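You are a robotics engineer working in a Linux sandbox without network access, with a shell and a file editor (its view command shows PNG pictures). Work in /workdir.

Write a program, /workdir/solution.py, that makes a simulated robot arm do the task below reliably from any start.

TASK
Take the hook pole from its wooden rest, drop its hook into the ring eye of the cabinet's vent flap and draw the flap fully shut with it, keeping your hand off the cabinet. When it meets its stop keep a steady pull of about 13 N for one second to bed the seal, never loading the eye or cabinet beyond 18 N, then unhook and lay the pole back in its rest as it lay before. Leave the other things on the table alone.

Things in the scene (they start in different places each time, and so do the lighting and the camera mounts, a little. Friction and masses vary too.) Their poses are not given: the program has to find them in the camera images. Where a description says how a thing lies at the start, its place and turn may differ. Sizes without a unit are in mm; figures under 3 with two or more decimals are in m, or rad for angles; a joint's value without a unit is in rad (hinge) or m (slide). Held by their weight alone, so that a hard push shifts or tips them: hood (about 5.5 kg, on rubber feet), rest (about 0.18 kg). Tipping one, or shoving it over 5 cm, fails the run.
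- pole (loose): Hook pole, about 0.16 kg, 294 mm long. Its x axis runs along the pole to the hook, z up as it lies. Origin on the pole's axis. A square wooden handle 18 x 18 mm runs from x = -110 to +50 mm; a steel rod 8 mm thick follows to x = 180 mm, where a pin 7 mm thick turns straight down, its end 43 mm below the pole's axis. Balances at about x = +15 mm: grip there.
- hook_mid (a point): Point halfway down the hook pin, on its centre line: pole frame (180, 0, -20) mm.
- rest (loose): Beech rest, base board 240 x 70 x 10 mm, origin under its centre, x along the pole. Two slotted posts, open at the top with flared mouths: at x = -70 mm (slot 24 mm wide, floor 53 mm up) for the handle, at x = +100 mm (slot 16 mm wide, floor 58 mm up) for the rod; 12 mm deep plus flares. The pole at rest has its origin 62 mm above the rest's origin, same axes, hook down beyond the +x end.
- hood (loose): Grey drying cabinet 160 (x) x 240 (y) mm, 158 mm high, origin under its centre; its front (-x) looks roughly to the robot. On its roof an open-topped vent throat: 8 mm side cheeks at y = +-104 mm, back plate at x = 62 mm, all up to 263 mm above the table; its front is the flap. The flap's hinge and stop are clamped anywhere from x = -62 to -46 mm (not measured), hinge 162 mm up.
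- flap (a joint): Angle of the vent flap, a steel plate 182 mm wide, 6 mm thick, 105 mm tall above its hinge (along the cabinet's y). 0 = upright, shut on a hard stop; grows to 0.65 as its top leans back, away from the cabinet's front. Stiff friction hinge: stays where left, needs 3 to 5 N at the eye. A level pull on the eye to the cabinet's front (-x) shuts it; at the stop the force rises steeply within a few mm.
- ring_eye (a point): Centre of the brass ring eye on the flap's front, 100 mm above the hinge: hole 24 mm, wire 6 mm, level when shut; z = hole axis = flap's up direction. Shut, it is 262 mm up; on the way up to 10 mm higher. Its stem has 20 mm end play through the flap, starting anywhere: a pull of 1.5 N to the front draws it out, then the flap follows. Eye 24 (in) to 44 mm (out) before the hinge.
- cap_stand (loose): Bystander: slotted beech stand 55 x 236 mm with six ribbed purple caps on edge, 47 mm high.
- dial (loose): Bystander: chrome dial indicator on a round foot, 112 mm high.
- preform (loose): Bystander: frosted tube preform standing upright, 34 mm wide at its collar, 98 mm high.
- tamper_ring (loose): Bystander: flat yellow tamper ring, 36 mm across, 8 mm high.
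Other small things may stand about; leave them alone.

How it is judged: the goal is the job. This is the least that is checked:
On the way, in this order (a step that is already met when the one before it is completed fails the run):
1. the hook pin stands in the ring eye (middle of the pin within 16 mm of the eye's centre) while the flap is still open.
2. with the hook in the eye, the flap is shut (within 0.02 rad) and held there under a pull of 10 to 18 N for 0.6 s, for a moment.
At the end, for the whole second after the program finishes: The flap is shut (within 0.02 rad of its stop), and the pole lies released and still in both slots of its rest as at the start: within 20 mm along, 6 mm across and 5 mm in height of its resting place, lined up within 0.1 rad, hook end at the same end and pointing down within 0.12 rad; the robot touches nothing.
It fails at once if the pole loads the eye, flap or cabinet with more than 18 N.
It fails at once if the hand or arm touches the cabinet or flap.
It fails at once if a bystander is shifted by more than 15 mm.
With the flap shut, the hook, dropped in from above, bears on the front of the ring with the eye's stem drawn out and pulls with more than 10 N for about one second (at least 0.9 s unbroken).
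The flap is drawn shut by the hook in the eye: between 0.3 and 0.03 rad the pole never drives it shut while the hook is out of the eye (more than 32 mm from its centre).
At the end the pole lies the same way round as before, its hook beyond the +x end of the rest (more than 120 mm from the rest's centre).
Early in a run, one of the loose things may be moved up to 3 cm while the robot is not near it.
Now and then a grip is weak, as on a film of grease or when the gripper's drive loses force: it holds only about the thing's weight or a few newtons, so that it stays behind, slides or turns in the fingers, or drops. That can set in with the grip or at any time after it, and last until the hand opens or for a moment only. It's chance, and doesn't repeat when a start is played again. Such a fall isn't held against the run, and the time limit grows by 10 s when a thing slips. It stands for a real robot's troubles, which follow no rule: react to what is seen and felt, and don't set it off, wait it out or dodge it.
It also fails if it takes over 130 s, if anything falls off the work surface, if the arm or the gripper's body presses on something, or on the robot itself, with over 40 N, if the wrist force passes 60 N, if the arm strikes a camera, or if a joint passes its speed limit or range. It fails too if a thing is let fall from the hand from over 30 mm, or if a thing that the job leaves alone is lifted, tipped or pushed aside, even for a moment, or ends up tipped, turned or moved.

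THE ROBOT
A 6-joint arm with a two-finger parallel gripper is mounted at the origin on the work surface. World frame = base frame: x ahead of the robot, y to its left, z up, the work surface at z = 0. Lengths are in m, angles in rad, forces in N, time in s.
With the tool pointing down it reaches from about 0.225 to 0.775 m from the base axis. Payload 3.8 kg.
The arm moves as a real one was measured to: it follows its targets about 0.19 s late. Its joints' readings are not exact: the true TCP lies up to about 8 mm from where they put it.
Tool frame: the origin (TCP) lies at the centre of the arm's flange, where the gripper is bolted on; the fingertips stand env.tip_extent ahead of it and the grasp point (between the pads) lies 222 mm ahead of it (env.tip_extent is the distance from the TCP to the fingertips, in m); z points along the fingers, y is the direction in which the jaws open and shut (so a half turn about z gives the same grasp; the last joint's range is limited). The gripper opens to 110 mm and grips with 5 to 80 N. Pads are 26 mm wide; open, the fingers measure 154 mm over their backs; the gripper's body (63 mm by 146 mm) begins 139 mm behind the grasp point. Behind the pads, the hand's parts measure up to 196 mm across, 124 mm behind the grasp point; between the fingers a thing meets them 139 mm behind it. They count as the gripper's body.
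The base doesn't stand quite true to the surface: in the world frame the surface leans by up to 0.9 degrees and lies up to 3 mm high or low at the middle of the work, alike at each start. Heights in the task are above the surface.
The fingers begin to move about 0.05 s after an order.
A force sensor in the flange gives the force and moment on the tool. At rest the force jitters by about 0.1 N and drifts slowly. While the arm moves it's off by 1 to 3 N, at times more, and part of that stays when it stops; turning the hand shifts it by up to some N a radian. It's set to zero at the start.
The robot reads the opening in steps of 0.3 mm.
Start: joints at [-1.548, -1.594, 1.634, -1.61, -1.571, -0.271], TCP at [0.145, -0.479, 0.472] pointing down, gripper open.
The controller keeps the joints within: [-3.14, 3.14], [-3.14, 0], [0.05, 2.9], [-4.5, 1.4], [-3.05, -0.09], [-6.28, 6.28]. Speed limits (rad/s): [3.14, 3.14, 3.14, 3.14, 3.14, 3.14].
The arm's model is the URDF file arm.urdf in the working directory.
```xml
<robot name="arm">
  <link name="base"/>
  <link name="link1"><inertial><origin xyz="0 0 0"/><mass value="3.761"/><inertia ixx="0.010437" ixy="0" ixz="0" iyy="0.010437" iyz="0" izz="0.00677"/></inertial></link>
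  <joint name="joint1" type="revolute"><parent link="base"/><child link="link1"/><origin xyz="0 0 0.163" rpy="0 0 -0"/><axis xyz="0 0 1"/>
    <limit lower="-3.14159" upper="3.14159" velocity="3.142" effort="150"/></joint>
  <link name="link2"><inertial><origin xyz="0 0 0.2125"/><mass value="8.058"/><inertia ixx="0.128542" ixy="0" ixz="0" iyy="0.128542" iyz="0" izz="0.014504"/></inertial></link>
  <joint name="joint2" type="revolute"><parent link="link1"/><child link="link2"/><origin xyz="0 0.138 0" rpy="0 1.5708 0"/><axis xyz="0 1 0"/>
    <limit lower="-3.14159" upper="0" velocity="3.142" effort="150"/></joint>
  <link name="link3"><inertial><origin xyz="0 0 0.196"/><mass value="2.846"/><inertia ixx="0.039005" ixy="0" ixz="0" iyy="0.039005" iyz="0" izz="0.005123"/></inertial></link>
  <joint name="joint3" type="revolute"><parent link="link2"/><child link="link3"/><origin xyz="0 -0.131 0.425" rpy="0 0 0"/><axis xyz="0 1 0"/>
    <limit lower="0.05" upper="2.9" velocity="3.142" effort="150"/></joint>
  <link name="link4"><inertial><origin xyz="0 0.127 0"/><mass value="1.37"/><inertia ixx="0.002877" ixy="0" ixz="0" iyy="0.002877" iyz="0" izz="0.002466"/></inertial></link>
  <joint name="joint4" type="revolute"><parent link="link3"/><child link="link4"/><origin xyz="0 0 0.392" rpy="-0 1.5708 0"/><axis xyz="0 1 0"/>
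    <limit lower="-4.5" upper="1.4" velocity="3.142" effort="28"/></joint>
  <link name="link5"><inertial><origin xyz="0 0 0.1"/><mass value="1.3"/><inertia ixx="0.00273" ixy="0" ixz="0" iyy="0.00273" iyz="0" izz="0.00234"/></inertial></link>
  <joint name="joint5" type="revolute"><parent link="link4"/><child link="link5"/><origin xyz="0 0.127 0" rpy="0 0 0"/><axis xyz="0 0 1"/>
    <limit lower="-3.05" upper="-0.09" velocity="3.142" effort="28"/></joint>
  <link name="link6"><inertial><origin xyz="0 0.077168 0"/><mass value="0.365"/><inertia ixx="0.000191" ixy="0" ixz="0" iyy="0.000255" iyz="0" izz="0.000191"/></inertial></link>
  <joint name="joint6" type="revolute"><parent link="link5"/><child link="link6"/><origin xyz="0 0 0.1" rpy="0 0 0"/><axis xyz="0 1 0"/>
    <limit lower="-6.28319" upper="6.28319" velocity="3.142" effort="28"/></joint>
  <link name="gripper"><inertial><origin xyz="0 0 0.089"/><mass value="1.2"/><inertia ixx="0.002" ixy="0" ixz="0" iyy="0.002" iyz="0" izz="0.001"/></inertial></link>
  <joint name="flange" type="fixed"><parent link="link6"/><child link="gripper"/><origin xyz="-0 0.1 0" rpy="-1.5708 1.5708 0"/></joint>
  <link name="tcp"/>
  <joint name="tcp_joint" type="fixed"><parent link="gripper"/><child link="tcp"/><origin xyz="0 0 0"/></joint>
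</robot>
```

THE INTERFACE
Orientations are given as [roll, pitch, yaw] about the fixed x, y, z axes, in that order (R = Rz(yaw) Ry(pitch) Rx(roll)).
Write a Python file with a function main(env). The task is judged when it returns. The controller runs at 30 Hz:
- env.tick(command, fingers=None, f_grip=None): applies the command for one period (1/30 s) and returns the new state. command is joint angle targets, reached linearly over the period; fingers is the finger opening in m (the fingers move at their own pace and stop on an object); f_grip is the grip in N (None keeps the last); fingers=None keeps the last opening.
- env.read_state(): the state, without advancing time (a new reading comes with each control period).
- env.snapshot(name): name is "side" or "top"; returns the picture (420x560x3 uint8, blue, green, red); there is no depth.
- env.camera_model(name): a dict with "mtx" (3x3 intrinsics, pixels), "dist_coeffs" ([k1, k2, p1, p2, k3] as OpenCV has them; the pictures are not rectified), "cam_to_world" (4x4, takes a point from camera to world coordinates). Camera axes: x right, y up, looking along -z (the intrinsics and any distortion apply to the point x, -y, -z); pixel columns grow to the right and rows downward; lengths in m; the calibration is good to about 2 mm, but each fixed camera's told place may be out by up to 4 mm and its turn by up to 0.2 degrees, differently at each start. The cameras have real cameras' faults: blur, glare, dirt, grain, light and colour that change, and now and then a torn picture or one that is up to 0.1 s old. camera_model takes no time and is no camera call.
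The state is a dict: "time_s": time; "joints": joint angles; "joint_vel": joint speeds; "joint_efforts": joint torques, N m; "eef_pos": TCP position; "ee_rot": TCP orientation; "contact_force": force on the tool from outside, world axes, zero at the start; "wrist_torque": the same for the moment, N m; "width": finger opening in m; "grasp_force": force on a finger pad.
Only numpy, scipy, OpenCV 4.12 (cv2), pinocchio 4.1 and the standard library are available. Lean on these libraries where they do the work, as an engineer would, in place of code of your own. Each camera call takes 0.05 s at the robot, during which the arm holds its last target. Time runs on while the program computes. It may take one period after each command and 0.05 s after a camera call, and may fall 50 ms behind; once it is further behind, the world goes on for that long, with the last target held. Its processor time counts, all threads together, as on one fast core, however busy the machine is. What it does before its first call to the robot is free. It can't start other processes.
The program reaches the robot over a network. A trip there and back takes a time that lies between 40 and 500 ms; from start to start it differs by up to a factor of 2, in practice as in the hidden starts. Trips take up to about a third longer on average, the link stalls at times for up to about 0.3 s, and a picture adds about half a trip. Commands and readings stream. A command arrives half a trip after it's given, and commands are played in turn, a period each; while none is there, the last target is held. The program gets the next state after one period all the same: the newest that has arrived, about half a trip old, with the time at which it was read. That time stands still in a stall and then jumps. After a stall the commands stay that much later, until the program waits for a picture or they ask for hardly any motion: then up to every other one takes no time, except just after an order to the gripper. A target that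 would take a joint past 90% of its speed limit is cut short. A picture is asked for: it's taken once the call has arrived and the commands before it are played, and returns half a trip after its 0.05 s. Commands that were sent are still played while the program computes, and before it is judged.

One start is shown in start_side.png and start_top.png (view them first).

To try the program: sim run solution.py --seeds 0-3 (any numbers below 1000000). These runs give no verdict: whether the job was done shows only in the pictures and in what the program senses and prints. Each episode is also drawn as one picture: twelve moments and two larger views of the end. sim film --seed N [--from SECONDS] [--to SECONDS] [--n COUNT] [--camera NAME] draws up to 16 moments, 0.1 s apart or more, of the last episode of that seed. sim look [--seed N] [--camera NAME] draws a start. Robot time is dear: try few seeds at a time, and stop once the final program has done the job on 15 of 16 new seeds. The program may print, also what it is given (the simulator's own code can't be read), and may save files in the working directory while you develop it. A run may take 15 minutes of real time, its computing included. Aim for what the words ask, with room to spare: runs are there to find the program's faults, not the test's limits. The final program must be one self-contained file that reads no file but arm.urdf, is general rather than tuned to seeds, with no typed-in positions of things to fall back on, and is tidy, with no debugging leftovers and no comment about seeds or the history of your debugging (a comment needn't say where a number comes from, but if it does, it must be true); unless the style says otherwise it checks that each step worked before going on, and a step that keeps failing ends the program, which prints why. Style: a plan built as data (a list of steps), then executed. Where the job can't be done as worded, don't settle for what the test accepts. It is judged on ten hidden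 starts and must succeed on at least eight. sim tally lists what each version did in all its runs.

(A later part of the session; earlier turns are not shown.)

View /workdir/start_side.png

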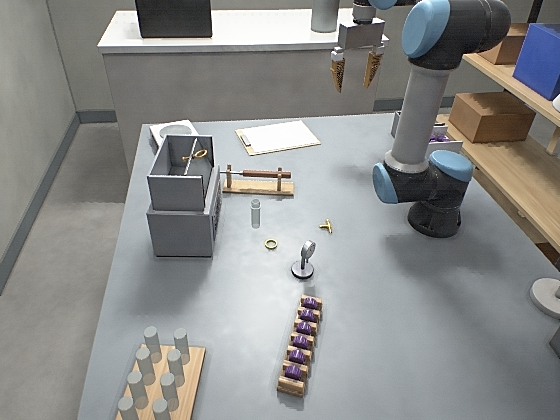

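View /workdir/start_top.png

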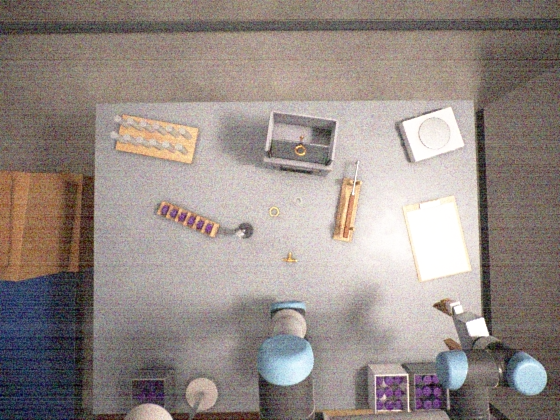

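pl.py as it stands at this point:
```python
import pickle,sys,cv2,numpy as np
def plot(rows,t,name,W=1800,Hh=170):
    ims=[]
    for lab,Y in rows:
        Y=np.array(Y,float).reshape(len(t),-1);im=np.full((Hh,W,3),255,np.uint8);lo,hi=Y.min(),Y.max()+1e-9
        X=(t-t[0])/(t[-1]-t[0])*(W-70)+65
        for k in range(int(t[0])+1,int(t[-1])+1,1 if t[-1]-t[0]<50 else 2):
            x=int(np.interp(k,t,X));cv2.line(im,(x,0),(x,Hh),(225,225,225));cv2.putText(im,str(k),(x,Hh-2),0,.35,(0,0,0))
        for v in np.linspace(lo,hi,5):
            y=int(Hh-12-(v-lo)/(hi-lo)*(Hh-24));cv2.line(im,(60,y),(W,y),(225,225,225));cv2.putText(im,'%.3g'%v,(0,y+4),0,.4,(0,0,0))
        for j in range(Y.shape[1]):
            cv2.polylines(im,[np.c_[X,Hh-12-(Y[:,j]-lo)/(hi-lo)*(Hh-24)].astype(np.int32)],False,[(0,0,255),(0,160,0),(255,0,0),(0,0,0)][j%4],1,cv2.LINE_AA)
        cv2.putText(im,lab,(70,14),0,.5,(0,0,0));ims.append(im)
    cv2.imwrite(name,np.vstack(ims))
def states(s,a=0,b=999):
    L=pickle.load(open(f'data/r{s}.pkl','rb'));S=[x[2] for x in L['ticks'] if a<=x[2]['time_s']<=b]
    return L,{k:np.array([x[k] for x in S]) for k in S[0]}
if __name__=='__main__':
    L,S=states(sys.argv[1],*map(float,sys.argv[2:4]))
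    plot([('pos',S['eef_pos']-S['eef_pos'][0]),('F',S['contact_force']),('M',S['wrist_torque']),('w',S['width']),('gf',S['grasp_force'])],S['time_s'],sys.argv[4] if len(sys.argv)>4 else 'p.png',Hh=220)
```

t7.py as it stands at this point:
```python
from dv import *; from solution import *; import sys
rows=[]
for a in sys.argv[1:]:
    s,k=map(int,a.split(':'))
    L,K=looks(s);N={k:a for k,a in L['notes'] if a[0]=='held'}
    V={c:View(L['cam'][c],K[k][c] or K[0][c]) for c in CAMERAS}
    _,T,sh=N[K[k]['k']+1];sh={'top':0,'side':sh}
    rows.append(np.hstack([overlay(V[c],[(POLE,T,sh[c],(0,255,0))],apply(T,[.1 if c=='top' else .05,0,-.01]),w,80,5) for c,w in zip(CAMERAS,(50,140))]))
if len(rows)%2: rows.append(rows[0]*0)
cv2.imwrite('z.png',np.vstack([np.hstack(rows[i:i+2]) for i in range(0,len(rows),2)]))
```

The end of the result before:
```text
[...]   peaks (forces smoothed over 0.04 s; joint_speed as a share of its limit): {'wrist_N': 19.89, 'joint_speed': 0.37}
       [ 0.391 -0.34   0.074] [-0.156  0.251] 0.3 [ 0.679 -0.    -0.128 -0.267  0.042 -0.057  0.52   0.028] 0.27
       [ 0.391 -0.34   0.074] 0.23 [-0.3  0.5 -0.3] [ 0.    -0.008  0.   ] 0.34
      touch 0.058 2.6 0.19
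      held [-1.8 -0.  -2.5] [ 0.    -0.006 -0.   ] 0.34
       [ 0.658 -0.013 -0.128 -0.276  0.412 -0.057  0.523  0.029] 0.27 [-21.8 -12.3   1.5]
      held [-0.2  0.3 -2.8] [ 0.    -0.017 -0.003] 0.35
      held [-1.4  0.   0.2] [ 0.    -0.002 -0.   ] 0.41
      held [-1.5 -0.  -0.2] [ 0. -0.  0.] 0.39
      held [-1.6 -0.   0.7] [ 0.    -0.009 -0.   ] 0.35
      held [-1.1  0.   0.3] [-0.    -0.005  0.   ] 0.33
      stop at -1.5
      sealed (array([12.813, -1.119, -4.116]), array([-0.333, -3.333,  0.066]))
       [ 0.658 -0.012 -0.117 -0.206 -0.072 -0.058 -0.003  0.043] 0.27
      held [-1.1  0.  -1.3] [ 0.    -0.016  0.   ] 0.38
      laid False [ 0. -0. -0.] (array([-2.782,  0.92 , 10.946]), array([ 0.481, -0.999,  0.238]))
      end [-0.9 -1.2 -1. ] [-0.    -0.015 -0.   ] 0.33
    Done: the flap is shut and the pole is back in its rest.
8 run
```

```bash
cd /workdir; cat > peaks.py <<'E'
import sys,numpy as np
from pl import states
for s in sys.argv[1:]:
    L,S=states(s);t=S['time_s'];F=S['contact_force'];z=S['eef_pos'][:,2]
    hi=z>0.42;i0=np.flatnonzero(hi&(t>15));Fs=np.array([np.convolve(F[:,k],np.ones(2)/2,'same') for k in range(3)]).T
    # baseline: quiet stretch between the stop bump and the steady pull
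    M=np.linalg.norm(S['wrist_torque']-np.median(S['wrist_torque'][i0[:200]],0),axis=1)*hi*(t>15)
    big=np.flatnonzero(M>2.5);last=big[-1];j=last
    while M[j]>.3:j-=1
    base=F[j-15:j-3].mean(0);f=np.linalg.norm(Fs-base,axis=1);fh=np.linalg.norm((Fs-base)[:,:2],axis=1)
    w=(t>15)&hi;ok=np.flatnonzero((fh>10)&(t>t[j])&hi)
    lo=~hi&(t>20)
    print(s,'first bump %.1f'%f[w&(t<t[j])&(t>t[j]-12)].max(),'hold max %.1f'%f[w&(t>=t[j])].max(),'>10N for %.1fs'%(t[ok[-1]]-t[ok[0]]),'at rest %.1f'%np.ptp(Fs[lo,2]), 'stall %.2f'%np.diff(t[j-150:last]).max())
E
python3 peaks.py 20 21 22 23 25 30 31 32 33 34 35 36 37; python3 t7.py 30:3 30:4 33:3 33:5 33:8 33:9; python3 pl.py 32 8 24 p.png
```

View /workdir/z.png

View /workdir/p.png

```text
20 first bump 14.5 hold max 13.3 >10N for 2.6s at rest 13.9 stall 0.18
21 first bump 13.8 hold max 14.0 >10N for 2.5s at rest 15.6 stall 0.12
22 first bump 12.6 hold max 13.6 >10N for 2.3s at rest 6.2 stall 0.17
23 first bump 14.5 hold max 13.6 >10N for 2.4s at rest 18.1 stall 0.27
25 first bump 14.2 hold max 14.0 >10N for 2.7s at rest 14.8 stall 0.13
30 first bump 12.0 hold max 13.6 >10N for 2.6s at rest 17.6 stall 0.20
31 first bump 13.2 hold max 14.0 >10N for 2.4s at rest 16.2 stall 0.12
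32 first bump 14.1 hold max 13.7 >10N for 2.5s at rest 19.7 stall 0.12
33 first bump 12.0 hold max 14.4 >10N for 2.8s at rest 13.7 stall 0.08
34 first bump 13.8 hold max 13.7 >10N for 2.3s at rest 19.8 stall 0.12
35 first bump 13.9 hold max 13.8 >10N for 2.5s at rest 25.9 stall 0.11
36 first bump 11.9 hold max 13.6 >10N for 2.7s at rest 19.4 stall 0.27
37 first bump 13.7 hold max 13.7 >10N for 2.2s at rest 22.0 stall 0.12
```

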